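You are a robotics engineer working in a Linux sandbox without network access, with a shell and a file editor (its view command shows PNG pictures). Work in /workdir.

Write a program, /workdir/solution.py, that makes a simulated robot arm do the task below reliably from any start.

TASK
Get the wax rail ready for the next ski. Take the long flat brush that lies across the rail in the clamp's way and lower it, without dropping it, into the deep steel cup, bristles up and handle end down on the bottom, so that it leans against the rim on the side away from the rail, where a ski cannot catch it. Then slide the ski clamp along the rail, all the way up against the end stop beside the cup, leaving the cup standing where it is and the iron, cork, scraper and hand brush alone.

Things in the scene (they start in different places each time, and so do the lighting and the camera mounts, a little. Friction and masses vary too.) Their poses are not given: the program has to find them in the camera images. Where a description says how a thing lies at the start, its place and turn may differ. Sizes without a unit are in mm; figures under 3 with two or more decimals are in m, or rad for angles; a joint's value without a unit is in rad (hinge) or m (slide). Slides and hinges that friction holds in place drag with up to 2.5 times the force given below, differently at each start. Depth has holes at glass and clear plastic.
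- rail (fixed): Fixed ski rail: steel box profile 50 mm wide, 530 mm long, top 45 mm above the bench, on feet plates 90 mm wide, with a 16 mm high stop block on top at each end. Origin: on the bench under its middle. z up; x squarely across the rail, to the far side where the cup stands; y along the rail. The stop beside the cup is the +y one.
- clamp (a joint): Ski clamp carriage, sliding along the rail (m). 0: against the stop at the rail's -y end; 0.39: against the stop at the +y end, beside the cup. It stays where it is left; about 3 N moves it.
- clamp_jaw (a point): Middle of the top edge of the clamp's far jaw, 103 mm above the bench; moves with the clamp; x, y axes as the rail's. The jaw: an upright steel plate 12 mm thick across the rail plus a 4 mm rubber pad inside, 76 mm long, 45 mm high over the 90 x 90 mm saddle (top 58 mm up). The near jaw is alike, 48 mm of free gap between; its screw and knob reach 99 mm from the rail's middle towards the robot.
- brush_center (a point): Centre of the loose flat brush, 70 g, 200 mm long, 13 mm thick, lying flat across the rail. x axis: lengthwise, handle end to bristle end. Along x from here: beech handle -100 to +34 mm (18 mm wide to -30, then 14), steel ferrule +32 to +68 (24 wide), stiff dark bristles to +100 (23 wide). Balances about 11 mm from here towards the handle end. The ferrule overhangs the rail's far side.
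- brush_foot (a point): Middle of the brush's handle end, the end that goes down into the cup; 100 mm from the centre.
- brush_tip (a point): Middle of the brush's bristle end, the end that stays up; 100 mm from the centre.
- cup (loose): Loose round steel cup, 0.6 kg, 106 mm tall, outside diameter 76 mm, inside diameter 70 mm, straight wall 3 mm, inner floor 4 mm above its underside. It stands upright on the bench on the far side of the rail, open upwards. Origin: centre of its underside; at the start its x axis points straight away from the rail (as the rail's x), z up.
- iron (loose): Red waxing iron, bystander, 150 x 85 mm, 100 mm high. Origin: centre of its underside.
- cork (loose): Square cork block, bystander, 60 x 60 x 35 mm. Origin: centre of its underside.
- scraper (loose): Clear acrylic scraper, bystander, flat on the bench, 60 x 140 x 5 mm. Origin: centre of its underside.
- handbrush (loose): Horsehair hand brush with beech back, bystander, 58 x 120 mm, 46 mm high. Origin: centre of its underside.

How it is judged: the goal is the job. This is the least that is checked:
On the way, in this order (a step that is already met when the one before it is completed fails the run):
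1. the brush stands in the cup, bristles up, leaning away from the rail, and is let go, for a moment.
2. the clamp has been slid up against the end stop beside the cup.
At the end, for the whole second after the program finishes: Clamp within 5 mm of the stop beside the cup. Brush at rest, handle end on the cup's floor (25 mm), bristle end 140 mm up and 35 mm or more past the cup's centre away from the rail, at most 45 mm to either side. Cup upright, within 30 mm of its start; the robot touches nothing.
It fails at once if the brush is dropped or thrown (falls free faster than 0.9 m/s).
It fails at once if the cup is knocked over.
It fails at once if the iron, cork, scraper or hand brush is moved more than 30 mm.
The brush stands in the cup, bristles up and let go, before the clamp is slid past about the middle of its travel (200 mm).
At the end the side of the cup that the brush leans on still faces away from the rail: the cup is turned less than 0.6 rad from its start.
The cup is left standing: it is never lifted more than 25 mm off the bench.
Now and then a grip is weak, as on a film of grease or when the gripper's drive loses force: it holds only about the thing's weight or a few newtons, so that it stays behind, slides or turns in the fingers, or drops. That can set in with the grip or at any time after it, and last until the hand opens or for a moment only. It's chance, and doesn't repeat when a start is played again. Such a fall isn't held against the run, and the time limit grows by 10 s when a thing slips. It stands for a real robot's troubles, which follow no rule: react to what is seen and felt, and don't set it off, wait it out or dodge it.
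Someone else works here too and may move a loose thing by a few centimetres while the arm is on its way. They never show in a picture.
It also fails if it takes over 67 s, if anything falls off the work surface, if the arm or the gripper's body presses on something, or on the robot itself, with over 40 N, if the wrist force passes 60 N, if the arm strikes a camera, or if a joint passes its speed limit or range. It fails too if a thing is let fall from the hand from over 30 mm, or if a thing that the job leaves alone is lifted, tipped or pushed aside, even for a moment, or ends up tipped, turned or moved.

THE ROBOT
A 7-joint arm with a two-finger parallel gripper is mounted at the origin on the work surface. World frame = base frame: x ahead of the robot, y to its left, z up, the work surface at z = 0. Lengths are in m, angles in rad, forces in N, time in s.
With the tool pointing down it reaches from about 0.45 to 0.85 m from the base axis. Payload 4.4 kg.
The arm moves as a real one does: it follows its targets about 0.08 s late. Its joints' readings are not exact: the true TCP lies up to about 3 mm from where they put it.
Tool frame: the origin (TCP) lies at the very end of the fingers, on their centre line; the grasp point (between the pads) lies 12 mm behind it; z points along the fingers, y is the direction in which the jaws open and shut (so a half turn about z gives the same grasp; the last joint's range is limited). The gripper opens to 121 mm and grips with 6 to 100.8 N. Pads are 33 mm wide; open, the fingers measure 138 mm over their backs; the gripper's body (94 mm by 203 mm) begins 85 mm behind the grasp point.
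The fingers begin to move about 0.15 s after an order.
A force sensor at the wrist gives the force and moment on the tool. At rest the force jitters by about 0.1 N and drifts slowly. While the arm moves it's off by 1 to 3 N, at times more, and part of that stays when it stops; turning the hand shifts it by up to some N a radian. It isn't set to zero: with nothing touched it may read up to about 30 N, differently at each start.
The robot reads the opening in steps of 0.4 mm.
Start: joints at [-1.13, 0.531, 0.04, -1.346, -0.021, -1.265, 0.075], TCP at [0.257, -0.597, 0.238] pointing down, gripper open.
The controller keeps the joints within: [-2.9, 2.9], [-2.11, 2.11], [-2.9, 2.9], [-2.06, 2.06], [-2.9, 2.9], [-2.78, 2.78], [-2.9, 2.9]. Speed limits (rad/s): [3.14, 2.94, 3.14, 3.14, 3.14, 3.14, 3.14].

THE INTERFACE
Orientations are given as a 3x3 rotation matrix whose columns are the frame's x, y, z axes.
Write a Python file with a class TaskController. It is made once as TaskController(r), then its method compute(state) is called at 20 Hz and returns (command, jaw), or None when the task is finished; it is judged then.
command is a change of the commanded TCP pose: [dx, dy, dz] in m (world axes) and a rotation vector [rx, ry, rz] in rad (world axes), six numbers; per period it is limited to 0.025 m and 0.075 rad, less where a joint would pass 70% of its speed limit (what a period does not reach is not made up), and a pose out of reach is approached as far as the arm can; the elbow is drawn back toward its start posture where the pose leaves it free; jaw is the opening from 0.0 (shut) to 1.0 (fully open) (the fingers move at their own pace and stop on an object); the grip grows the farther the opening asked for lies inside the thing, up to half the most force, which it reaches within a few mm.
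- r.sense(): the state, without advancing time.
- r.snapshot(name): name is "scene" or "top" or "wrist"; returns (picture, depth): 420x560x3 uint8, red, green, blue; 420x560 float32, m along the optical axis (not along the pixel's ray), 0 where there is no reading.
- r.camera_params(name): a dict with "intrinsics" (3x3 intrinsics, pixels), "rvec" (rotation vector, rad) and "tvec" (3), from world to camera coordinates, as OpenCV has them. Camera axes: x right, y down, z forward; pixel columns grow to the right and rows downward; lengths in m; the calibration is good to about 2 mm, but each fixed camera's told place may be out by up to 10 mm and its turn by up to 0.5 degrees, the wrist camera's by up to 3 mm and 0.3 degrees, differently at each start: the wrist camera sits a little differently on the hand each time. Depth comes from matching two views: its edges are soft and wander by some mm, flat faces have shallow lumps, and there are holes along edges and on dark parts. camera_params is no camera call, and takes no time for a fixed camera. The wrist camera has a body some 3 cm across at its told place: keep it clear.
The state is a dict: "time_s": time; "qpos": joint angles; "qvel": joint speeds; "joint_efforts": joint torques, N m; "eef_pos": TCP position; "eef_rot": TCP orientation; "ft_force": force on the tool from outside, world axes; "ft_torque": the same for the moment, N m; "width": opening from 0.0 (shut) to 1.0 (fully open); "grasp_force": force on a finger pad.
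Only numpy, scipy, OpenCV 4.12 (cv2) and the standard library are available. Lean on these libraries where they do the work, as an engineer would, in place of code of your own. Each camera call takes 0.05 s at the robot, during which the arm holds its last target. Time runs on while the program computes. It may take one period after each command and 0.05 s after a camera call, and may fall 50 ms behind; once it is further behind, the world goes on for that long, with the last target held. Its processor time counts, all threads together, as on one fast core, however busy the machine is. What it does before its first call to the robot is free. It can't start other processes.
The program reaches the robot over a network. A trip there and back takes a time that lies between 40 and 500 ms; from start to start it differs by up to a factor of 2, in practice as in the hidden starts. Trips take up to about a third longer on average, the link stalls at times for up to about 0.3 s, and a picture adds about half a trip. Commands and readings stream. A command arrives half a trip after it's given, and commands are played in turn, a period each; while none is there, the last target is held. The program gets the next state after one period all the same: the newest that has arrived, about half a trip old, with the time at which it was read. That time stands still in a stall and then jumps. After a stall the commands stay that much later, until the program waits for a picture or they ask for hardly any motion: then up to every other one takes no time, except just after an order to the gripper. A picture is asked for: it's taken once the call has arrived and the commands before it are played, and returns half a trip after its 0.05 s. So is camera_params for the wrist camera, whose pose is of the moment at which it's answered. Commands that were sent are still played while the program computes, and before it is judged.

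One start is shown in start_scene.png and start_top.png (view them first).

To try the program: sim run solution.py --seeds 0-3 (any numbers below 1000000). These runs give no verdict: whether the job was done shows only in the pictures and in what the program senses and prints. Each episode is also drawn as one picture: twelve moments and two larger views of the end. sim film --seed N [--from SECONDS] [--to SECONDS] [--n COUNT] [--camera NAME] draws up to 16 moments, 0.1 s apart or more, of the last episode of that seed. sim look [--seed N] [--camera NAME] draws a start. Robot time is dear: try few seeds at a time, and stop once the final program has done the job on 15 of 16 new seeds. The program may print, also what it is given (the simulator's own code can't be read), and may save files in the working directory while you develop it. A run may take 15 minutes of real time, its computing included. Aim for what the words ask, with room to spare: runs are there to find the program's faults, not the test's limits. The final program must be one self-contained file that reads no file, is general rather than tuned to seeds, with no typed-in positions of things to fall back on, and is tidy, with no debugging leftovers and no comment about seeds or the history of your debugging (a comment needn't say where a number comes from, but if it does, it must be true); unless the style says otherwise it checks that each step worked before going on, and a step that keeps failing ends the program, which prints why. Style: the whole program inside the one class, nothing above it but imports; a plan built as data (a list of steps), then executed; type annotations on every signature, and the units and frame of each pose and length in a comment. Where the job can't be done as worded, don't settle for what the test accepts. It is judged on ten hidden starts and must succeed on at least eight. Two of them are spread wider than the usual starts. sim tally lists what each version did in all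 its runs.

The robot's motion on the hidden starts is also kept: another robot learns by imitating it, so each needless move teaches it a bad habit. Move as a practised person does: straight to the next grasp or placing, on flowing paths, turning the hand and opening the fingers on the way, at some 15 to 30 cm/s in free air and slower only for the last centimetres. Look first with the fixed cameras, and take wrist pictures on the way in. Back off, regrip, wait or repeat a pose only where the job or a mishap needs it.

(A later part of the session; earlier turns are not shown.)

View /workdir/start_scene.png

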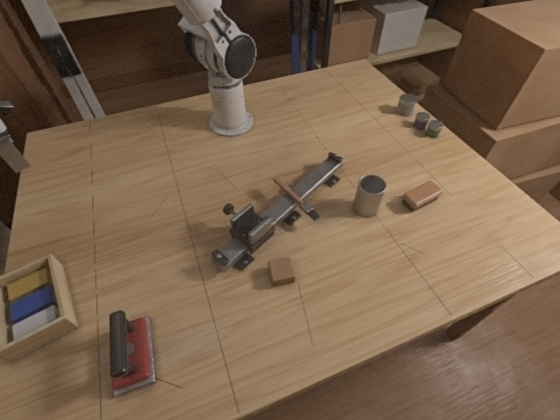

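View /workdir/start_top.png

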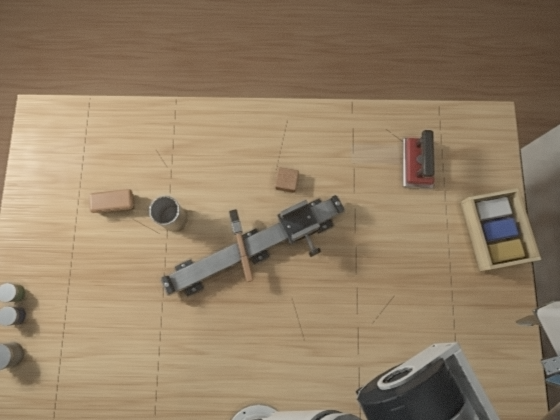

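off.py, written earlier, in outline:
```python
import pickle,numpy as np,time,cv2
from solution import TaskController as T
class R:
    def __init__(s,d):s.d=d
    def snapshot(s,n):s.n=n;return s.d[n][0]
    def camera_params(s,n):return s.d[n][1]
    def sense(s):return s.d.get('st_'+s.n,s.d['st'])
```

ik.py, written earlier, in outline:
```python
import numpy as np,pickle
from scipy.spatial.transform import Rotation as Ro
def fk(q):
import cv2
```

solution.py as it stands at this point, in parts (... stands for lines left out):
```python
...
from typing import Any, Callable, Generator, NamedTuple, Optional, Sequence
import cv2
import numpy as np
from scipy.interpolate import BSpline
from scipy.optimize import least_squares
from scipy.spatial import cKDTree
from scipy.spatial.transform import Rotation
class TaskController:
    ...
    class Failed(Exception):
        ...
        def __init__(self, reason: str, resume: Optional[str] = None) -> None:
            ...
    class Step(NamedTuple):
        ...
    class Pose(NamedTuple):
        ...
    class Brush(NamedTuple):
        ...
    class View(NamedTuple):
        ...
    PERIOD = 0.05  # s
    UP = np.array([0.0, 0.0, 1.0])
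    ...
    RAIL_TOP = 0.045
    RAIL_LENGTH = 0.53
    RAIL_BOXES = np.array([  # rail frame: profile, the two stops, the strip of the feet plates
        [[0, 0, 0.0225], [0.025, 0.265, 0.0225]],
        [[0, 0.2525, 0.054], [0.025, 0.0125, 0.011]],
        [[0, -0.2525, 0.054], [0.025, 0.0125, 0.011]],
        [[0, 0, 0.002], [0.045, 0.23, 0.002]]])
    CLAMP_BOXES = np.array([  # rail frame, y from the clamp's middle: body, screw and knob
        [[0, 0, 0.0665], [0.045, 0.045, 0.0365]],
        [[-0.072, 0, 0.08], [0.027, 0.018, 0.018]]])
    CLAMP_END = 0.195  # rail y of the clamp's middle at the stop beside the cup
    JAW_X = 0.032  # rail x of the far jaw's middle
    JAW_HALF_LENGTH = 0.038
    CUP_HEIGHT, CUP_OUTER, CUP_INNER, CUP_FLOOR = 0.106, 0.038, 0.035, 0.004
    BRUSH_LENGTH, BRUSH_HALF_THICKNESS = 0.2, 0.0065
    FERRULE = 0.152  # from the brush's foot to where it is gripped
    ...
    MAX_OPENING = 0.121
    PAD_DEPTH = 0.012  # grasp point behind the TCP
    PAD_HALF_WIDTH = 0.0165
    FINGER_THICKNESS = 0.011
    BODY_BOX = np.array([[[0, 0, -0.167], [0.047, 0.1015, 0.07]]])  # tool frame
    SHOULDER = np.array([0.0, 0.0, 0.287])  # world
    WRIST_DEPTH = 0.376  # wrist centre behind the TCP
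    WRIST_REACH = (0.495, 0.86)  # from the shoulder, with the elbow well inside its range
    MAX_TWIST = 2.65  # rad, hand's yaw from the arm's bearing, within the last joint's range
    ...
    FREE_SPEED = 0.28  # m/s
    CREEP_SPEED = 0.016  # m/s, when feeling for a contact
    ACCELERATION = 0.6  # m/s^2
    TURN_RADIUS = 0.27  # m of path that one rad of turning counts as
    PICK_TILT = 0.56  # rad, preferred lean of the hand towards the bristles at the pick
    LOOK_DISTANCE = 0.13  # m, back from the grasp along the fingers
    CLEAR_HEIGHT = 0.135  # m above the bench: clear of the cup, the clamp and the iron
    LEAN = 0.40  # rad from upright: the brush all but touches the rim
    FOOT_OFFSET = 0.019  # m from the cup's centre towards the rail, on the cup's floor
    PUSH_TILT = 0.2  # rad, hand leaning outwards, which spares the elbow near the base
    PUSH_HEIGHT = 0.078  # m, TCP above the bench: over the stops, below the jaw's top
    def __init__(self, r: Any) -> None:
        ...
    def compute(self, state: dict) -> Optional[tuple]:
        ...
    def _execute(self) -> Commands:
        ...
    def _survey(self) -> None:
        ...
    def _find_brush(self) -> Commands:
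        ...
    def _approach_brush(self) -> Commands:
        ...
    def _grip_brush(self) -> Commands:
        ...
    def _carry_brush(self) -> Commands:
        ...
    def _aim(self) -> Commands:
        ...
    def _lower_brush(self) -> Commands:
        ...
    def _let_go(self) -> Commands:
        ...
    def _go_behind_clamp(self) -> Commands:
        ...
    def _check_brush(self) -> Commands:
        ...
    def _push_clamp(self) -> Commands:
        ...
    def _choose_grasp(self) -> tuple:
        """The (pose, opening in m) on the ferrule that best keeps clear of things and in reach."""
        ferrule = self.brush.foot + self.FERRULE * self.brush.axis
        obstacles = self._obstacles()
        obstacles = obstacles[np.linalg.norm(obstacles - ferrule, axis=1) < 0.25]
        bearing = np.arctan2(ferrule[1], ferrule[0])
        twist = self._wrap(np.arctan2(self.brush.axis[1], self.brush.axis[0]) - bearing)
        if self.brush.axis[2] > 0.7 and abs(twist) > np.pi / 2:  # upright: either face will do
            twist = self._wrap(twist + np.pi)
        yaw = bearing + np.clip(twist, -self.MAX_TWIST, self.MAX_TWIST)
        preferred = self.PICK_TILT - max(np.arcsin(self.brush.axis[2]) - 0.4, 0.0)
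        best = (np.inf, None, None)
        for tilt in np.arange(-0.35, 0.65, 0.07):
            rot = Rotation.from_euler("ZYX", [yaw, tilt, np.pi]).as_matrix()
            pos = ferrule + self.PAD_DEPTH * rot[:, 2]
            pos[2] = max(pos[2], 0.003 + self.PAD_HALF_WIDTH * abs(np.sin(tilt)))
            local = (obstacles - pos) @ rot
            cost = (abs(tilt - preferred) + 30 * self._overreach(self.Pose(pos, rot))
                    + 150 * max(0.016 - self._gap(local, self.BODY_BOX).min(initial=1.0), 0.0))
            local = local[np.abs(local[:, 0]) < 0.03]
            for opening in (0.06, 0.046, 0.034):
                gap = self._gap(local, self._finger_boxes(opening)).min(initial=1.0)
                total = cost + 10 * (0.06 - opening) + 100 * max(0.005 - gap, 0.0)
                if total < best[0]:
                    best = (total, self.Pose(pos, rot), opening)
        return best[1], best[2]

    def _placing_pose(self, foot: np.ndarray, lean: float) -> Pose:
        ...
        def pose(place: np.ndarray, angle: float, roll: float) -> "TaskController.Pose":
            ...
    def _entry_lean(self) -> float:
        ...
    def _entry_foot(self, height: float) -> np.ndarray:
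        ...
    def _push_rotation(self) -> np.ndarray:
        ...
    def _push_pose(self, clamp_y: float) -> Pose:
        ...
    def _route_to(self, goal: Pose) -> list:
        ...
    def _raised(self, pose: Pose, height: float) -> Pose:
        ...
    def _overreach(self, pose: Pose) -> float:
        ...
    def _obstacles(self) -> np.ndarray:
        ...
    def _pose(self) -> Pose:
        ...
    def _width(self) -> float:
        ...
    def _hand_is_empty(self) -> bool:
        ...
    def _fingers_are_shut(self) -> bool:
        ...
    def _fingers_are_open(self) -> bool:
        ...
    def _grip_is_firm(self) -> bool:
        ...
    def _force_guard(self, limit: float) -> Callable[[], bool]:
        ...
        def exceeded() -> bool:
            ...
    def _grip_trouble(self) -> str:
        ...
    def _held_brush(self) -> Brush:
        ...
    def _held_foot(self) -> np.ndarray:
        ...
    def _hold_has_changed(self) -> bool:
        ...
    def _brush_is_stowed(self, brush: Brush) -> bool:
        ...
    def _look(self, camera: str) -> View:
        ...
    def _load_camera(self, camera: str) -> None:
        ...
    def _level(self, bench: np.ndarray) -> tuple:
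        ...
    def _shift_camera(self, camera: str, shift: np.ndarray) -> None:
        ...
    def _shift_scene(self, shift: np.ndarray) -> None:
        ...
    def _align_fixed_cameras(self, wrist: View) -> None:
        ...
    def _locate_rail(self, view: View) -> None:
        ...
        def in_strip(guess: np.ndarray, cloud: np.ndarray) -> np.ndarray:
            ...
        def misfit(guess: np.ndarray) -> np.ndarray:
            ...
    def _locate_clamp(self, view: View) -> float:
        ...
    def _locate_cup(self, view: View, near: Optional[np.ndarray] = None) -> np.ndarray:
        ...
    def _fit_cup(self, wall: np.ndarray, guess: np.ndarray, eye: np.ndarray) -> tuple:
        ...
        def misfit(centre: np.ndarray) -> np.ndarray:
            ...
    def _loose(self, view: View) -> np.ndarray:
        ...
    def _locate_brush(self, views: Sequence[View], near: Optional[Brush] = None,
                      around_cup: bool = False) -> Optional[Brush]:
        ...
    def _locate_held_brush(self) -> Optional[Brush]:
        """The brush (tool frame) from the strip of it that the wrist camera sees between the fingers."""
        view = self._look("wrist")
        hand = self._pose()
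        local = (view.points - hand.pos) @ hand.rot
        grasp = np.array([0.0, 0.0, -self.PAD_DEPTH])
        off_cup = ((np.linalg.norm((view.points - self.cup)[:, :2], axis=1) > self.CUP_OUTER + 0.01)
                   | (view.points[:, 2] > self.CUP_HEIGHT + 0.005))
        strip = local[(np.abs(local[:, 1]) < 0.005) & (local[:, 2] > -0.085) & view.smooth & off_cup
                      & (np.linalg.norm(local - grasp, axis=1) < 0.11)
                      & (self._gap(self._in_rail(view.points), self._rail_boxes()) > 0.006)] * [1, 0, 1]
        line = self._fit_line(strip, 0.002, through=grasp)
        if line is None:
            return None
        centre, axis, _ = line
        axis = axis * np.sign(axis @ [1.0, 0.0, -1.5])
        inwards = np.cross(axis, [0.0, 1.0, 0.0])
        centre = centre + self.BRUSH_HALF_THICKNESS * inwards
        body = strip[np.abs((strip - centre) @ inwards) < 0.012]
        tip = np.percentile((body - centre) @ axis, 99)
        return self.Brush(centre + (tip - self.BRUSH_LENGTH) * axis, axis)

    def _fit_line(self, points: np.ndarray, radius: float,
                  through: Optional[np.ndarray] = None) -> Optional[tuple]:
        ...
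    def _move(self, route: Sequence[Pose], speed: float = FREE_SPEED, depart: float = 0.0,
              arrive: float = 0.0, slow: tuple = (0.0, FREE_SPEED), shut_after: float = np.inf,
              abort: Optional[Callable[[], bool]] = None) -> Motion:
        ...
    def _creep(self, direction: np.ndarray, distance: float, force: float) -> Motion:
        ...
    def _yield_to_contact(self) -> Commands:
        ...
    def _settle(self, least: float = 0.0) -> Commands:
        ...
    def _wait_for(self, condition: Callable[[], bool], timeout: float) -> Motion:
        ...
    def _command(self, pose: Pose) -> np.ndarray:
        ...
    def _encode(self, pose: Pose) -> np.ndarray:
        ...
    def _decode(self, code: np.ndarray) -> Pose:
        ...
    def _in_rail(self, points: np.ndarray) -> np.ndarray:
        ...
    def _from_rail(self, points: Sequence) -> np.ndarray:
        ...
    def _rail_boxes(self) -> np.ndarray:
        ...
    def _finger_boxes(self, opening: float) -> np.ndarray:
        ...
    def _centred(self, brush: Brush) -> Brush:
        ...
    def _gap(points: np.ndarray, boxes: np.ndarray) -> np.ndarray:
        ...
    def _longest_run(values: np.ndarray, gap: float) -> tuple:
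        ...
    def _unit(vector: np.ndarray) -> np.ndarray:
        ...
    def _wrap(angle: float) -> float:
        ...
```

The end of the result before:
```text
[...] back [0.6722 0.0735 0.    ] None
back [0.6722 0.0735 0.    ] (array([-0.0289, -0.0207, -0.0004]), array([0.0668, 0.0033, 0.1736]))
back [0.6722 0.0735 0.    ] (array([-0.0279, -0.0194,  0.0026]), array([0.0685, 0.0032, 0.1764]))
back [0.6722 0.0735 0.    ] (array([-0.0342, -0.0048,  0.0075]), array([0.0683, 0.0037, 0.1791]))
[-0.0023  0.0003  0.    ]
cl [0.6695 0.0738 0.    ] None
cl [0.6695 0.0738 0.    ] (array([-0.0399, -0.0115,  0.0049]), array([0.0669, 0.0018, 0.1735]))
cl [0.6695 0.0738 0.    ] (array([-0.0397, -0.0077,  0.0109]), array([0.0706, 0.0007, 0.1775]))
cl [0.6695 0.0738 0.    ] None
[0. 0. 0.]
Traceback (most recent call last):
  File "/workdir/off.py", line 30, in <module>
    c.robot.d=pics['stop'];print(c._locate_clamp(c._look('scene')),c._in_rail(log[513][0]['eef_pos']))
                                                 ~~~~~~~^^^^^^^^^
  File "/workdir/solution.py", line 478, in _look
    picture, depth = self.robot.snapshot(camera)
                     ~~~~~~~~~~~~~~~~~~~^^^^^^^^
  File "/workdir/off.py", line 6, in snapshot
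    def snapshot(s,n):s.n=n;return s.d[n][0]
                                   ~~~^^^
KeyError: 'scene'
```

```bash
cd /workdir; python3 - <<'E'
s=open('/workdir/solution.py').read()
s=s.replace("150 * max(0.016 - self._gap","150 * max(0.01 - self._gap")
s=s.replace('''        body = strip[np.abs((strip - centre) @ inwards) < 0.012]
        tip = np.percentile((body - centre) @ axis, 99)
''','''        body = strip[np.abs((strip - centre) @ inwards) < 0.012]
        tip = self._longest_run((body - centre) @ axis, 0.012)[1]
''')
open('/workdir/solution.py','w').write(s)
E
cat > prof.py <<'E'
from off import *
log,pics=pickle.load(open('ex2.pkl','rb'))
c,_=start(pics['start']);c.hold=1
for k in('lift','over','in'):
    c.robot.d=pics[k];v=c._look('wrist');h=c._pose();L=(v.points-h.pos)@h.rot
    ax=np.array([.9511,0,-.3089]);n=np.array([.3089,0,.9511]);Q=L-[-.1544,0,.0368]
    m=(abs(L[:,1])<.005)&(abs(Q@n)<.02)&v.smooth;s=Q[m]@ax;t=Q[m]@n
    print([(a,round(1e3*np.median(t[abs(s*1e3-a)<2]),1)) for a in range(136,208,4) if (abs(s*1e3-a)<2).any()])
E
python3 prof.py | sed 's/np.float64//g'
cat > ksim.py <<'E'
import numpy as np,sys,cv2
from ik import fk,q0,LIM
from solution import TaskController as T
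from scipy.spatial.transform import Rotation as Ro
np.set_printoptions(precision=2,suppress=True,linewidth=200)
def run(seed,rec):
    g=np.random.default_rng(seed);U=g.uniform
    c=T(None);yaw=U(-.5,.55);c.rail_axes=Ro.from_euler('z',yaw).as_matrix();c.rail_origin=np.array([U(.45,.58),U(-.11,.11),0]);c.clamp_y=U(-.195,-.125)
    c.cup=c._from_rail([U(.15,.18),U(.12,.19),0]);a=yaw+U(-.25,.25);ax=np.array([np.cos(a),np.sin(a),0])
    cen=c._from_rail([.012,U(-.03,.04),.0515])
    if rec:
        a=U(-np.pi,np.pi);ax=np.array([np.cos(a),np.sin(a),0]);cen=c._from_rail([U(.13,.2),U(-.05,.03),.0065])
    c.brush=c.Brush(cen-.1*ax,ax);q=q0.copy();p,R,_=fk(q);c.target=c.Pose(p,R);t=0;mx=0;me=0;Q=[]
    def st(): 
        p,R,_=fk(q);c.state=dict(time_s=t,eef_pos=p,eef_rot=R,qvel=np.zeros(7),ft_force=np.zeros(3),width=.024/.121 if c.opening<.01 else c.opening/.121,grasp_force=50)
    st();c._look=lambda n:None;c._locate_cup=lambda *a:c.cup;c._align_fixed_cameras=lambda w:0;c._locate_brush=lambda *a,**k:c.brush;c._hold_has_changed=lambda:False;c._locate_clamp=lambda v:.195
    out=''
    for f in(c._approach_brush,c._grip_brush,c._carry_brush,c._lower_brush,c._let_go,c._go_behind_clamp,c._push_clamp):
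        mx=me=0;low=1
        try:
          for cmd in f():
            q1=q.copy()
            for it in range(4):
                P,M,J=fk(q);e=np.r_[c.target.pos-P,cv2.Rodrigues(c.target.rot@M.T)[0].ravel()]
                d=J.T@np.linalg.solve(J@J.T+1e-4*np.eye(6),e)
                if it==0:d+=(np.eye(7)-np.linalg.pinv(J)@J)@(q0-q)*.02
                q=np.clip(q+d,-LIM,LIM)
            mx=max(mx,abs(q-q1).max()/.05);t+=.05;st();me=max(me,np.linalg.norm(c.target.pos-c.state['eef_pos']));Q.append(q)
        except c.Failed: pass
        if f==c._grip_brush: out+=f' tilt {np.arccos(-c.target.rot[2,2]):.2f}'
        if f==c._lower_brush: out+=f' q{q} zt{c.target.rot[:,2]@c.rail_axes}'
        if mx>2 or me>.002: out+=f' !!{f.__name__} v{mx:.1f} e{me:.3f}'
    print(seed,c.rail_origin[:2],round(yaw,2),f'a{a:.1f} r{np.hypot(*c.cup[:2]):.2f} t{t:.1f}',out)
for s in range(30):run(s,int(sys.argv[1]))
E
python3 ksim.py 0; python3 ksim.py 1
```

```text
rail [ 0.4712 -0.0741  0.    ] -0.213 cl -0.1373 cup [0.1763 0.1802 0.    ] br [0.0146 0.0264 0.0481] [0.9997 0.0248 0.    ] tilt 0.56 0.06 [1.291 0.097 0.033]
[(144, (-9.5)), (148, (-9.4)), (152, (-9.1)), (156, (-9.4)), (160, (-9.4)), (164, (-9.2)), (168, (-8.4)), (172, (-8.3)), (176, (-8.5)), (180, (-8.7)), (184, (-8.3)), (188, (-8.3)), (192, (-8.3)), (196, (-8.3)), (200, (-6.8))]
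[(144, (-9.5)), (148, (-9.8)), (152, (-9.6)), (156, (-9.4)), (160, (-9.5)), (164, (-9.5)), (168, (-8.1)), (172, (-8.4)), (176, (-8.7)), (180, (-8.5)), (184, (-8.4)), (188, (-8.2)), (192, (-8.3)), (196, (-8.2)), (200, (-6.5))]
[(144, (-9.3)), (148, (-9.6)), (152, (-9.3)), (156, (-9.4)), (160, (-9.3)), (164, (-9.3)), (168, (-8.6)), (172, (-8.5)), (176, (-8.7)), (180, (-8.4)), (184, (-8.4)), (188, (-8.6)), (192, (-8.2)), (196, (-8.2)), (200, (-6.6))]
0 [ 0.49 -0.1 ] 0.17 a0.2 r0.64 t17.3  tilt 0.56 q[ 0.73  0.62 -0.51 -2.02 -0.56 -0.    0.94] zt[ 0.56 -0.17 -0.81] !!_lower_brush v1.2 e0.003
1 [ 0.57 -0.08] 0.04 a0.2 r0.73 t16.7  tilt 0.35 q[ 0.6   0.74 -0.47 -1.89  0.08  0.2   0.32] zt[ 0.73 -0.09 -0.68]
2 [0.49 0.07] -0.23 a-0.4 r0.72 t17.5  tilt 0.56 q[ 0.62  0.67 -0.19 -1.77 -0.88 -0.44  1.55] zt[ 0.57 -0.08 -0.82]
3 [0.48 0.07] -0.41 a-0.4 r0.70 t16.8  tilt 0.56 q[ 0.56  0.65 -0.16 -1.8  -0.9  -0.53  1.69] zt[ 0.57 -0.08 -0.82]
4 [0.52 0.1 ] 0.49 a0.6 r0.67 t17.8  tilt 0.56 q[ 0.8   0.57 -0.27 -1.96 -0.44 -0.03  0.64] zt[ 0.57 -0.08 -0.82]
5 [0.56 0.  ] 0.35 a0.3 r0.68 t17.2  tilt 0.56 q[ 0.55  0.55 -0.2  -1.96 -0.32 -0.04  0.46] zt[ 0.57 -0.08 -0.82]
6 [ 0.49 -0.03] 0.07 a0.2 r0.68 t17.2  tilt 0.56 q[ 0.66  0.63 -0.39 -1.91 -0.5  -0.09  0.9 ] zt[ 0.57 -0.08 -0.82]
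7 [0.57 0.06] 0.16 a-0.1 r0.74 t17.6  tilt 0.56 q[ 0.71  0.69 -0.28 -1.75 -0.57 -0.22  0.98] zt[ 0.57 -0.08 -0.82]
8 [ 0.58 -0.04] -0.16 a-0.2 r0.78 t16.8  tilt 0.56 q[ 0.44  0.74 -0.28 -1.62 -0.47 -0.3   0.93] zt[ 0.57 -0.08 -0.82]
9 [0.49 0.02] 0.41 a0.6 r0.63 t18.0  tilt 0.49 q[ 0.79  0.54 -0.18 -2.06 -1.72 -0.4   2.18] zt[ 0.62 -0.33 -0.71] !!_lower_brush v0.6 e0.066 !!_let_go v0.5 e0.003 !!_go_behind_clamp v2.4 e0.046
10 [0.48 0.07] 0.5 a0.6 r0.62 t18.4  tilt 0.28 q[ 0.88  0.7   0.03 -2.06 -1.6  -1.    2.41] zt[ 0.53 -0.68 -0.51] !!_lower_brush v0.3 e0.037 !!_go_behind_clamp v2.4 e0.057
11 [0.51 0.02] -0.37 a-0.6 r0.74 t17.5  tilt 0.56 q[ 0.56  0.72 -0.24 -1.68 -0.74 -0.49  1.48] zt[ 0.57 -0.08 -0.82]
12 [ 0.57 -0.07] -0.24 a-0.2 r0.76 t16.9  tilt 0.49 q[ 0.53  0.79 -0.49 -1.69 -0.34 -0.16  0.91] zt[ 0.63 -0.09 -0.78]
13 [0.56 0.07] 0.41 a0.5 r0.70 t17.8  tilt 0.56 q[ 0.77  0.6  -0.27 -1.9  -0.45 -0.08  0.7 ] zt[ 0.57 -0.08 -0.82]
14 [0.5  0.04] 0.37 a0.5 r0.65 t17.8  tilt 0.35 !!_carry_brush v2.1 e0.000 q[ 0.77  0.61 -0.09 -2.06 -1.82 -0.66  2.4 ] zt[ 0.67 -0.43 -0.6 ] !!_lower_brush v0.5 e0.060 !!_let_go v0.4 e0.002 !!_go_behind_clamp v2.6 e0.058
15 [ 0.56 -0.03] 0.23 a0.3 r0.70 t17.3  tilt 0.35 !!_carry_brush v2.4 e0.000 q[ 0.76  0.75 -0.54 -1.96  0.08  0.25  0.33] zt[ 0.71 -0.19 -0.67]
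16 [ 0.51 -0.09] 0.1 a0.3 r0.66 t17.6  tilt 0.35 !!_carry_brush v2.1 e0.000 q[ 0.37  0.61 -0.05 -2.06 -1.91 -0.65  2.4 ] zt[ 0.67 -0.44 -0.6 ] !!_lower_brush v0.5 e0.049 !!_let_go v0.4 e0.002 !!_go_behind_clamp v2.8 e0.056
17 [0.47 0.01] 0.39 a0.4 r0.60 t18.0  tilt 0.28 q[ 0.93  0.72 -0.12 -2.06 -1.53 -0.92  2.43] zt[ 0.53 -0.68 -0.51] !!_lower_brush v0.4 e0.043 !!_go_behind_clamp v2.4 e0.062
18 [ 0.54 -0.05] -0.08 a-0.0 r0.74 t17.3  tilt 0.49 q[ 0.62  0.76 -0.48 -1.77 -0.34 -0.09  0.85] zt[ 0.63 -0.09 -0.78]
19 [ 0.57 -0.05] -0.06 a0.1 r0.75 t17.4  tilt 0.49 q[ 0.63  0.76 -0.47 -1.75 -0.33 -0.1   0.84] zt[ 0.63 -0.09 -0.78]
20 [ 0.51 -0.08] -0.21 a-0.4 r0.69 t17.2  tilt 0.28 !!_carry_brush v2.3 e0.000 q[ 0.14  0.6   0.03 -2.06 -2.21 -0.62  2.62] zt[ 0.8  -0.17 -0.57] !!_lower_brush v1.1 e0.059 !!_let_go v0.5 e0.003 !!_go_behind_clamp v4.4 e0.081
21 [0.53 0.05] 0.32 a0.3 r0.69 t17.9  tilt 0.56 q[ 0.8   0.62 -0.33 -1.91 -0.51 -0.08  0.84] zt[ 0.57 -0.08 -0.82]
22 [ 0.48 -0.09] -0.12 a0.1 r0.67 t16.8  tilt 0.49 q[ 0.76  0.73 -0.62 -1.96 -0.4   0.02  0.99] zt[ 0.63 -0.09 -0.78]
23 [ 0.53 -0.08] 0.23 a0.1 r0.67 t17.3  tilt 0.56 q[ 0.5   0.56 -0.24 -1.96 -0.31 -0.04  0.48] zt[ 0.57 -0.08 -0.82]
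24 [0.5  0.02] -0.15 a0.0 r0.71 t17.1  tilt 0.56 q[ 0.63  0.67 -0.33 -1.82 -0.76 -0.28  1.34] zt[ 0.57 -0.08 -0.82]
25 [ 0.45 -0.06] -0.33 a-0.1 r0.64 t17.4  tilt 0.28 !!_carry_brush v2.1 e0.000 q[ 0.51  0.65 -0.22 -2.06 -1.77 -0.65  2.56] zt[ 0.77 -0.25 -0.58] !!_lower_brush v0.5 e0.054 !!_let_go v0.4 e0.002 !!_go_behind_clamp v2.6 e0.077
26 [ 0.48 -0.1 ] 0.02 a0.1 r0.66 t16.6  tilt 0.56 q[ 0.54  0.59 -0.39 -1.97 -0.37 -0.04  0.7 ] zt[ 0.57 -0.08 -0.82]
27 [ 0.49 -0.08] 0.23 a-0.0 r0.64 t17.2  tilt 0.56 q[ 0.73  0.61 -0.48 -2.02 -0.48  0.    0.81] zt[ 0.56 -0.17 -0.81]
28 [0.57 0.06] 0.39 a0.6 r0.70 t18.4  tilt 0.28 !!_carry_brush v2.7 e0.000 q[ 0.52  0.61  0.03 -2.06 -2.22 -0.66  2.56] zt[ 0.76 -0.37 -0.54] !!_lower_brush v0.5 e0.069 !!_let_go v0.6 e0.004 !!_go_behind_clamp v4.4 e0.080
29 [0.52 0.  ] -0.45 a-0.5 r0.71 t17.3  tilt 0.28 q[ 0.07  0.63  0.32 -2.06 -1.86 -0.84  2.45] zt[ 0.78 -0.09 -0.62] !!_lower_brush v0.7 e0.014 !!_go_behind_clamp v2.6 e0.067
0 [ 0.49 -0.1 ] 0.17 a0.3 r0.64 t18.6  tilt 0.35 !!_carry_brush v2.2 e0.000 q[ 0.68  0.63 -0.17 -2.06 -1.65 -0.7   2.36] zt[ 0.61 -0.52 -0.6 ] !!_lower_brush v0.5 e0.040 !!_go_behind_clamp v2.2 e0.056
1 [ 0.57 -0.08] 0.04 a0.3 r0.73 t17.5  tilt 0.35 !!_carry_brush v2.7 e0.000 q[ 1.2   1.83 -1.23 -1.76  1.19  0.35  0.49] zt[ 0.89 -0.45 -0.01] !!_go_behind_clamp v1.7 e0.036
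2 [0.49 0.07] -0.23 a-1.4 r0.72 t17.9  tilt 0.56 q[ 0.68  0.66 -0.25 -1.78 -0.82 -0.43  1.52] zt[ 0.57 -0.08 -0.82]
3 [0.48 0.07] -0.41 a1.5 r0.70 t18.7  tilt 0.07 q[ 0.47  0.73  0.1  -2.06 -1.92 -1.04  2.75] zt[ 0.9  -0.09 -0.43] !!_lower_brush v0.3 e0.036 !!_go_behind_clamp v3.1 e0.116
4 [0.52 0.1 ] 0.49 a2.3 r0.67 t20.5  tilt 0.28 !!_carry_brush v2.5 e0.074 q[ 0.9   1.03  0.02 -2.06 -2.05 -1.57  2.9 ] zt[ 0.78 -0.62  0.01] !!_lower_brush v0.3 e0.044 !!_go_behind_clamp v3.2 e0.184
5 [0.56 0.  ] 0.35 a-2.8 r0.68 t18.8  tilt 0.56 q[ 0.57  0.53 -0.22 -1.98 -0.26 -0.04  0.4 ] zt[ 0.57 -0.08 -0.82]
6 [ 0.49 -0.03] 0.07 a1.1 r0.68 t17.8  tilt 0.49 q[ 0.81  0.68 -0.57 -1.97 -0.41  0.05  0.89] zt[ 0.63 -0.09 -0.78] !!_lower_brush v3.0 e0.000
7 [0.57 0.06] 0.16 a1.9 r0.74 t18.7  tilt 0.49 q[ 0.82  0.71 -0.46 -1.86 -1.13 -0.03  1.59] zt[ 0.63 -0.09 -0.78]
8 [ 0.58 -0.04] -0.16 a-2.5 r0.78 t18.0  tilt 0.14 q[ 0.82  1.01 -0.73 -1.79  0.47  0.32  0.35] zt[ 0.85 -0.1  -0.51]
9 [0.49 0.02] 0.41 a-3.0 r0.63 t18.7  tilt 0.21 q[ 1.59  1.37 -1.13 -1.88  0.15 -0.15  1.13] zt[ 0.61 -0.63 -0.48]
10 [0.48 0.07] 0.5 a-0.5 r0.62 t18.8  tilt 0.49 q[ 0.92  0.56 -0.16 -2.06 -1.46 -0.59  2.09] zt[ 0.52 -0.49 -0.7 ] !!_lower_brush v0.5 e0.044 !!_go_behind_clamp v2.0 e0.030
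11 [0.51 0.02] -0.37 a2.8 r0.74 t21.2  !!_approach_brush v0.7 e0.056 tilt 0.42 !!_grip_brush v0.5 e0.046 !!_carry_brush v1.2 e0.021 q[ 0.88  0.87 -0.64 -1.73 -0.54 -0.27  1.48] zt[ 0.66 -0.09 -0.74]
12 [ 0.57 -0.07] -0.24 a2.5 r0.76 t20.5  !!_approach_brush v0.7 e0.040 tilt 0.56 !!_grip_brush v0.8 e0.005 q[ 0.4   0.69 -0.29 -1.71 -0.59 -0.28  1.07] zt[ 0.57 -0.08 -0.82]
13 [0.56 0.07] 0.41 a2.6 r0.70 t19.5  !!_approach_brush v0.7 e0.044 tilt 0.49 q[ 0.9   0.63 -0.43 -1.97 -0.38  0.07  0.69] zt[ 0.63 -0.09 -0.78] !!_lower_brush v2.9 e0.000
14 [0.5  0.04] 0.37 a-0.2 r0.65 t18.3  tilt 0.42 q[ 0.75  0.57 -0.05 -2.06 -1.65 -0.63  2.23] zt[ 0.61 -0.43 -0.67] !!_lower_brush v0.5 e0.037 !!_go_behind_clamp v2.3 e0.040
15 [ 0.56 -0.03] 0.23 a-0.3 r0.70 t18.5  tilt 0.14 !!_carry_brush v2.6 e0.000 q[ 0.49  0.73  0.05 -2.06 -2.02 -0.99  2.58] zt[ 0.72 -0.55 -0.42] !!_lower_brush v0.6 e0.035 !!_go_behind_clamp v3.3 e0.076
16 [ 0.51 -0.09] 0.1 a-2.9 r0.66 t18.1  tilt 0.42 q[ 0.95  0.9  -0.83 -1.92  0.11  0.01  0.63] zt[ 0.62 -0.36 -0.7 ]
17 [0.47 0.01] 0.39 a1.5 r0.60 t19.0  tilt 0.21 !!_carry_brush v1.7 e0.019 q[ 1.08  0.78 -0.27 -2.06 -1.55 -0.89  2.52] zt[ 0.58 -0.68 -0.45] !!_lower_brush v0.4 e0.052 !!_go_behind_clamp v2.5 e0.079
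18 [ 0.54 -0.05] -0.08 a-0.2 r0.74 t17.6  tilt 0.28 !!_carry_brush v2.3 e0.000 q[ 0.82  0.88 -0.69 -1.87  0.21  0.22  0.48] zt[ 0.77 -0.1  -0.63]
19 [ 0.57 -0.05] -0.06 a-1.2 r0.75 t18.0  tilt 0.35 q[ 0.79  0.85 -0.65 -1.82  0.09  0.1   0.54] zt[ 0.73 -0.09 -0.68]
20 [ 0.51 -0.08] -0.21 a1.2 r0.69 t18.2  tilt 0.28 !!_carry_brush v2.3 e0.000 q[ 1.16  1.98 -1.41 -1.77  0.74 -0.03  1.08] zt[ 0.88 -0.46 -0.07] !!_go_behind_clamp v1.8 e0.022
21 [0.53 0.05] 0.32 a2.9 r0.69 t20.9  !!_approach_brush v1.1 e0.097 tilt 0.56 !!_grip_brush v0.6 e0.016 q[ 0.85  0.61 -0.38 -1.9  -0.23 -0.1   0.57] zt[ 0.57 -0.08 -0.82]
22 [ 0.48 -0.09] -0.12 a-2.8 r0.67 t18.2  tilt 0.35 q[ 1.06  1.01 -0.93 -1.88  0.16 -0.04  0.81] zt[ 0.69 -0.28 -0.67]
23 [ 0.53 -0.08] 0.23 a1.4 r0.67 t19.0  tilt 0.28 q[ 0.55  0.65 -0.01 -2.06 -1.83 -0.82  2.43] zt[ 0.65 -0.53 -0.54] !!_lower_brush v0.4 e0.044 !!_go_behind_clamp v2.5 e0.059
24 [0.5  0.02] -0.15 a1.5 r0.71 t19.0  tilt 0.07 !!_carry_brush v2.1 e0.011 q[ 0.51  0.73 -0.04 -2.06 -2.15 -0.92  2.81] zt[ 0.9  -0.18 -0.4 ] !!_lower_brush v0.4 e0.059 !!_let_go v0.5 e0.002 !!_go_behind_clamp v4.7 e0.118
25 [ 0.45 -0.06] -0.33 a-2.4 r0.64 t17.4  tilt 0.49 q[ 0.83  0.77 -0.72 -1.97 -0.61 -0.14  1.44] zt[ 0.61 -0.18 -0.77]
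26 [ 0.48 -0.1 ] 0.02 a0.3 r0.66 t17.2  !!_approach_brush v5.0 e0.001 tilt 0.56 q[ 0.56  0.57 -0.42 -2.03 -0.61 -0.01  0.95] zt[ 0.57 -0.08 -0.82] !!_lower_brush v1.1 e0.010
27 [ 0.49 -0.08] 0.23 a-1.3 r0.64 t18.3  tilt 0.56 q[ 0.55  0.5  -0.25 -2.06 -1.66 -0.21  1.97] zt[ 0.59 -0.24 -0.77] !!_lower_brush v0.9 e0.049 !!_let_go v0.5 e0.003 !!_go_behind_clamp v2.3 e0.039
28 [0.57 0.06] 0.39 a0.2 r0.70 t18.9  tilt 0.14 !!_carry_brush v2.9 e0.000 q[ 0.68  0.73  0.04 -2.06 -2.   -0.99  2.59] zt[ 0.72 -0.55 -0.42] !!_lower_brush v0.5 e0.038 !!_go_behind_clamp v3.2 e0.076
29 [0.52 0.  ] -0.45 a-3.0 r0.71 t17.8  tilt 0.35 q[ 0.93  1.01 -0.89 -1.77  0.08 -0.12  0.96] zt[ 0.73 -0.09 -0.68]
```

```bash
cd /workdir; export OMP_NUM_THREADS=1 OPENBLAS_NUM_THREADS=1; cat > sweep.py <<'E'
import numpy as np,cv2,itertools
from ik import fk,q0,LIM,ik
from solution import TaskController as T
from scipy.spatial.transform import Rotation as Ro
from multiprocessing import Pool
c=T(None)
def f(A):
    X,Y,yaw,a=A
    Z=Ro.from_euler('z',yaw);W=lambda x,y,z: Z.apply([x,y,z])+[X,Y,0]
    R0=(Z*Ro.from_euler('YX',[a,np.pi])).as_matrix();G=W(.065,.02,.0515);P0=c.Pose(G+.012*R0[:,2],R0)
    ax=Z.apply([1,0,0])@R0;foot=np.array([0,0,-.012])-.152*ax;side=np.array([0,-1.,0]);it=np.column_stack([np.cross(side,ax),side,ax])
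    qs,_=ik(q0,*P0,n=60);o=''
    for roll in np.arange(-1.2,1.21,.15):
        R=Z.as_matrix()@Ro.from_euler('YZ',[.4,roll]).as_matrix()@it.T
        top=c.Pose(W(.165,.16,.135)-R@foot,R);bot=c.Pose(W(.146,.16,.003)-R@foot,R)
        cl=c.Pose(W(.03,-.22,.17),(Z*Ro.from_euler('YX',[.2,np.pi])).as_matrix())
        q=qs.copy();mx=me=0;last=c._encode(P0)
        for g,n in((c.Pose(P0.pos+[0,0,.07],R0),8),(top,32),(bot,20),(c.Pose(bot.pos-.07*R[:,2],R),10),(cl,35)):
            e1=c._encode(g)
            for u in np.linspace(0,1,n+1)[1:]:
                t=c._decode(last+(e1-last)*u);q1=q
                for k in range(3):
                    P,M,J=fk(q);e=np.r_[t.pos-P,cv2.Rodrigues(t.rot@M.T)[0].ravel()]
                    if q[3]<-2.059 and (J.T@np.linalg.solve(J@J.T+1e-4*np.eye(6),e))[3]<0:J[:,3]=0
                    d=J.T@np.linalg.solve(J@J.T+1e-4*np.eye(6),e)
                    if k==0:d+=(np.eye(7)-np.linalg.pinv(J)@J)@(q0-q)*.02
                    q=np.clip(q+d,-LIM,LIM)
                mx=max(mx,abs(q-q1).max()/.05);me=max(me,np.linalg.norm(fk(q)[0]-t.pos))
            last=e1
            if g is bot:qb=q
        d=np.linalg.norm(bot.pos-.376*R[:,2]-[0,0,.287])
        o+=f" {int(d*100):2d}"+('X' if me>.003 else 'v' if mx>2.2 else 'l' if qb[3]<-2.04 else '.')+' '
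    cup=W(.165,.16,0)
    return f'r{np.hypot(*cup[:2]):.2f} off{yaw-np.arctan2(cup[1],cup[0]):5.2f} a{a:.2f} '+o
A=[(*p,a) for p in[(.46,-.1,.45),(.46,.1,.45),(.47,-.08,.13),(.46,.06,-.26),(.47,-.07,-.22),(.5,-.1,.3),(.55,.04,.2),(.55,.1,-.45),(.55,-.1,-.3),(.44,0,0)] for a in(0,.2,.35,.45,.56,.7)]
print(' '*21+''.join(f'{r:5.2f}' for r in np.arange(-1.2,1.21,.15)))
for l in Pool(4).map(f,A):print(l)
E
python3 sweep.py
```

```text
                     -1.20-1.05-0.90-0.75-0.60-0.45-0.30-0.15-0.00 0.15 0.30 0.45 0.60 0.75 0.90 1.05 1.20
r0.55 off 0.24 a0.00  50v  45v  40X  35X  30X  27X  25X  25X  27X  30X  34X  39l  45l  50l  55.  60.  65. 
r0.55 off 0.24 a0.20  52v  47v  42v  38X  34X  31X  29X  29X  31X  33X  37X  42l  47l  52.  57.  62.  67. 
r0.55 off 0.24 a0.35  54v  49v  45v  41v  37X  35X  33X  33X  35X  37X  40l  44l  49l  54.  58.  63.  67. 
r0.55 off 0.24 a0.45  55.  51l  47v  43l  40v  38X  37X  37X  38X  40l  43l  47l  51l  55.  59.  64.  68. 
r0.55 off 0.24 a0.56  57.  53l  49l  46l  43l  42v  40v  40v  41l  43l  46l  49l  53.  57.  61.  65.  69. 
r0.55 off 0.24 a0.70  59.  56.  53l  50l  48l  46l  45l  45l  46l  48l  50l  53.  56.  59.  63.  66.  70. 
r0.62 off-0.08 a0.00  67.  62v  56v  51v  46v  41X  37X  34X  33X  33X  34X  37X  41X  46l  51l  56.  62. 
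r0.62 off-0.08 a0.20  68.  63.  58.  53v  49X  44X  41X  38X  37X  37X  38X  41X  44v  49l  53l  58.  63. 
r0.62 off-0.08 a0.35  70.  65.  60.  56.  51l  48v  44X  42X  41X  41X  42v  44v  48l  51l  56.  60.  65. 
r0.62 off-0.08 a0.45  71.  66.  62.  58.  54l  50l  47v  45v  44v  44v  45l  47l  50l  54.  58.  62.  66. 
r0.62 off-0.08 a0.56  72.  68.  64.  60.  56.  53l  50l  49l  48l  48l  49l  50l  53.  56.  60.  64.  68. 
r0.62 off-0.08 a0.70  73.  70.  66.  63.  60.  57.  55.  53l  53l  53l  53.  55.  57.  60.  63.  66.  70. 
r0.62 off-0.03 a0.00  65v  60v  54v  49v  44v  40X  36X  33X  32X  33X  35X  38X  42l  47l  52.  58.  63. 
r0.62 off-0.03 a0.20  67.  62.  56.  52v  47X  43X  39X  37X  36X  37X  38X  41v  45l  50l  55.  60.  65. 
r0.62 off-0.03 a0.35  68.  63.  59.  54l  50v  46X  43X  41X  40X  41X  42v  45l  48l  52.  57.  61.  66. 
r0.62 off-0.03 a0.45  69.  65.  60.  56.  52l  49v  46X  44v  44X  44v  45l  48l  51l  54.  59.  63.  67. 
r0.62 off-0.03 a0.56  70.  66.  62.  58.  55.  52l  50l  48l  47l  48l  49l  51l  54.  57.  61.  65.  69. 
r0.62 off-0.03 a0.70  72.  68.  65.  62.  59.  56.  54.  53.  52.  53.  54.  55.  58.  60.  64.  67.  71. 
r0.68 off-0.52 a0.00  85.  80.  75.  70.  64.  59v  54v  49X  44X  41X  38X  37X  38X  40X  43X  47v  52l 
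r0.68 off-0.52 a0.20  86v  81.  76.  71.  66.  61.  56.  51X  47X  44X  42X  41X  41X  43X  46v  49l  54. 
r0.68 off-0.52 a0.35  86v  82.  77.  73.  68.  63.  58.  54.  50l  47v  45X  45X  45X  46v  49v  52l  56. 
r0.68 off-0.52 a0.45  87v  82.  78.  74.  69.  65.  60.  56.  53v  50.  48.  48X  48X  49v  52l  55.  58. 
r0.68 off-0.52 a0.56  87v  83.  79.  75.  70.  66.  62.  59.  56.  53.  52.  51.  51l  53.  55.  58.  61. 
r0.68 off-0.52 a0.70  87v  84.  80.  76.  73.  69.  66.  63.  60.  58.  57.  56.  56.  57.  59.  61.  64. 
r0.67 off-0.30 a0.00  77.  72.  67.  62.  56v  51X  46X  42X  39X  37X  36X  37X  40X  43v  48v  53.  58. 
r0.67 off-0.30 a0.20  79.  74.  69.  64.  59.  54v  49X  45X  43X  41X  40X  41X  43v  47l  51l  55.  60. 
r0.67 off-0.30 a0.35  80.  75.  70.  65.  61.  56.  52v  49v  46v  45X  44X  45v  47v  50l  53.  58.  62. 
r0.67 off-0.30 a0.45  80.  76.  71.  67.  63.  58.  55.  52v  49.  48l  47v  48v  50l  52.  56.  60.  64. 
r0.67 off-0.30 a0.56  81.  77.  73.  69.  65.  61.  58.  55.  53.  51.  51.  52.  53.  56.  58.  62.  66. 
r0.67 off-0.30 a0.70  82.  78.  75.  71.  67.  64.  61.  59.  57.  56.  56.  57.  58.  60.  62.  65.  68. 
r0.62 off 0.14 a0.00  59v  54v  49v  44v  39X  35X  33X  32X  32X  35X  38X  42v  47l  52l  58.  63.  68. 
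r0.62 off 0.14 a0.20  61.  56.  51v  46X  42v  39X  37X  36X  36X  38X  41v  45v  50l  54.  59.  65.  69. 
r0.62 off 0.14 a0.35  63.  58.  54l  49v  46X  43X  41X  40X  40X  42v  45l  48l  52.  57.  61.  66.  71. 
r0.62 off 0.14 a0.45  64.  60.  56.  52l  48v  46X  44v  43X  44v  45l  47l  51l  54.  58.  63.  67.  72. 
r0.62 off 0.14 a0.56  66.  62.  58.  54.  51l  49v  48l  47l  47l  49l  51l  53.  57.  61.  64.  69.  73. 
r0.62 off 0.14 a0.70  68.  64.  61.  58.  56.  54.  52l  52l  52.  53.  55.  57.  60.  63.  67.  70.  74. 
r0.72 off-0.13 a0.00  76.  71.  66.  61v  56v  51X  47v  44X  42X  42X  43X  45X  49X  53v  58.  63.  68. 
r0.72 off-0.13 a0.20  78.  73.  68.  63.  58.  54v  50v  48v  46X  46X  46X  49X  52v  56.  60.  65.  70. 
r0.72 off-0.13 a0.35  79.  75.  70.  65.  61.  57.  54v  51v  50v  50X  50X  52v  55.  59.  63.  67.  72. 
r0.72 off-0.13 a0.45  80.  76.  72.  67.  63.  60.  57.  54.  53.  53.  53.  55.  58.  61.  65.  69.  73. 
r0.72 off-0.13 a0.56  82.  77.  73.  69.  66.  63.  60.  58.  57.  56.  57.  59.  61.  64.  67.  71.  75. 
r0.72 off-0.13 a0.70  83.  79.  76.  72.  69.  66.  64.  63.  62.  61.  62.  63.  65.  68.  70.  74.  77. 
r0.79 off-0.67 a0.00  99X  94X  89v  84.  79.  73.  68.  63.  58.  54.  50.  48X  47X  47X  49X  52X  56v 
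r0.79 off-0.67 a0.20  99X  95X  90X  85.  80.  75.  70.  65.  60.  56.  53.  51.  50X  50X  52X  55v  58. 
r0.79 off-0.67 a0.35  100X  95X  91X  86.  81.  77.  72.  67.  63.  59.  56.  54.  54.  54X  55v  58.  61. 
r0.79 off-0.67 a0.45  100X  96X  91X  87.  82.  78.  73.  69.  65.  62.  59.  57.  56.  57.  58.  60.  63. 
r0.79 off-0.67 a0.56  100X  96X  92X  88v  84.  79.  75.  71.  68.  65.  62.  61.  60.  60.  61.  63.  66. 
r0.79 off-0.67 a0.70  100X  96X  93X  89X  85.  81.  78.  74.  71.  69.  67.  65.  65.  65.  66.  68.  70. 
r0.75 off-0.31 a0.00  85.  80.  75.  70.  64.  59v  55.  51.  48X  46X  45X  46X  48X  51X  55l  60.  65. 
r0.75 off-0.31 a0.20  87.  82.  77.  72.  67.  62.  58.  54.  51.  49X  49X  49X  51X  54l  58.  63.  67. 
r0.75 off-0.31 a0.35  88v  83.  78.  74.  69.  65.  61.  57.  55.  53.  53.  53v  55.  58.  61.  65.  70. 
r0.75 off-0.31 a0.45  89v  84.  80.  75.  71.  67.  63.  60.  58.  56.  56.  56.  58.  60.  64.  67.  71. 
r0.75 off-0.31 a0.56  89X  85.  81.  77.  73.  69.  66.  63.  61.  60.  59.  60.  61.  63.  66.  70.  73. 
r0.75 off-0.31 a0.70  90X  87.  83.  79.  76.  73.  70.  67.  66.  65.  64.  65.  66.  68.  70.  73.  76. 
r0.63 off-0.26 a0.00  72.  67.  62.  57v  51v  46v  42X  37X  34X  33X  32X  34X  37X  41X  45l  50l  56. 
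r0.63 off-0.26 a0.20  74.  69.  64.  59.  54v  49v  45X  41X  38X  36X  36X  38X  40X  44v  48l  53.  58. 
r0.63 off-0.26 a0.35  75.  70.  65.  61.  56.  52l  48v  44X  42X  41X  40X  42v  44v  47l  51l  55.  60. 
r0.63 off-0.26 a0.45  75.  71.  67.  62.  58.  54l  50v  47v  45v  44X  44v  45l  47l  49l  53.  57.  61. 
r0.63 off-0.26 a0.56  76.  72.  68.  64.  60.  56.  53l  50l  48l  47l  47l  48l  50l  52.  56.  59.  63. 
r0.63 off-0.26 a0.70  77.  74.  70.  66.  63.  60.  57.  55.  53.  52.  52.  53.  54.  57.  59.  62.  66.
```

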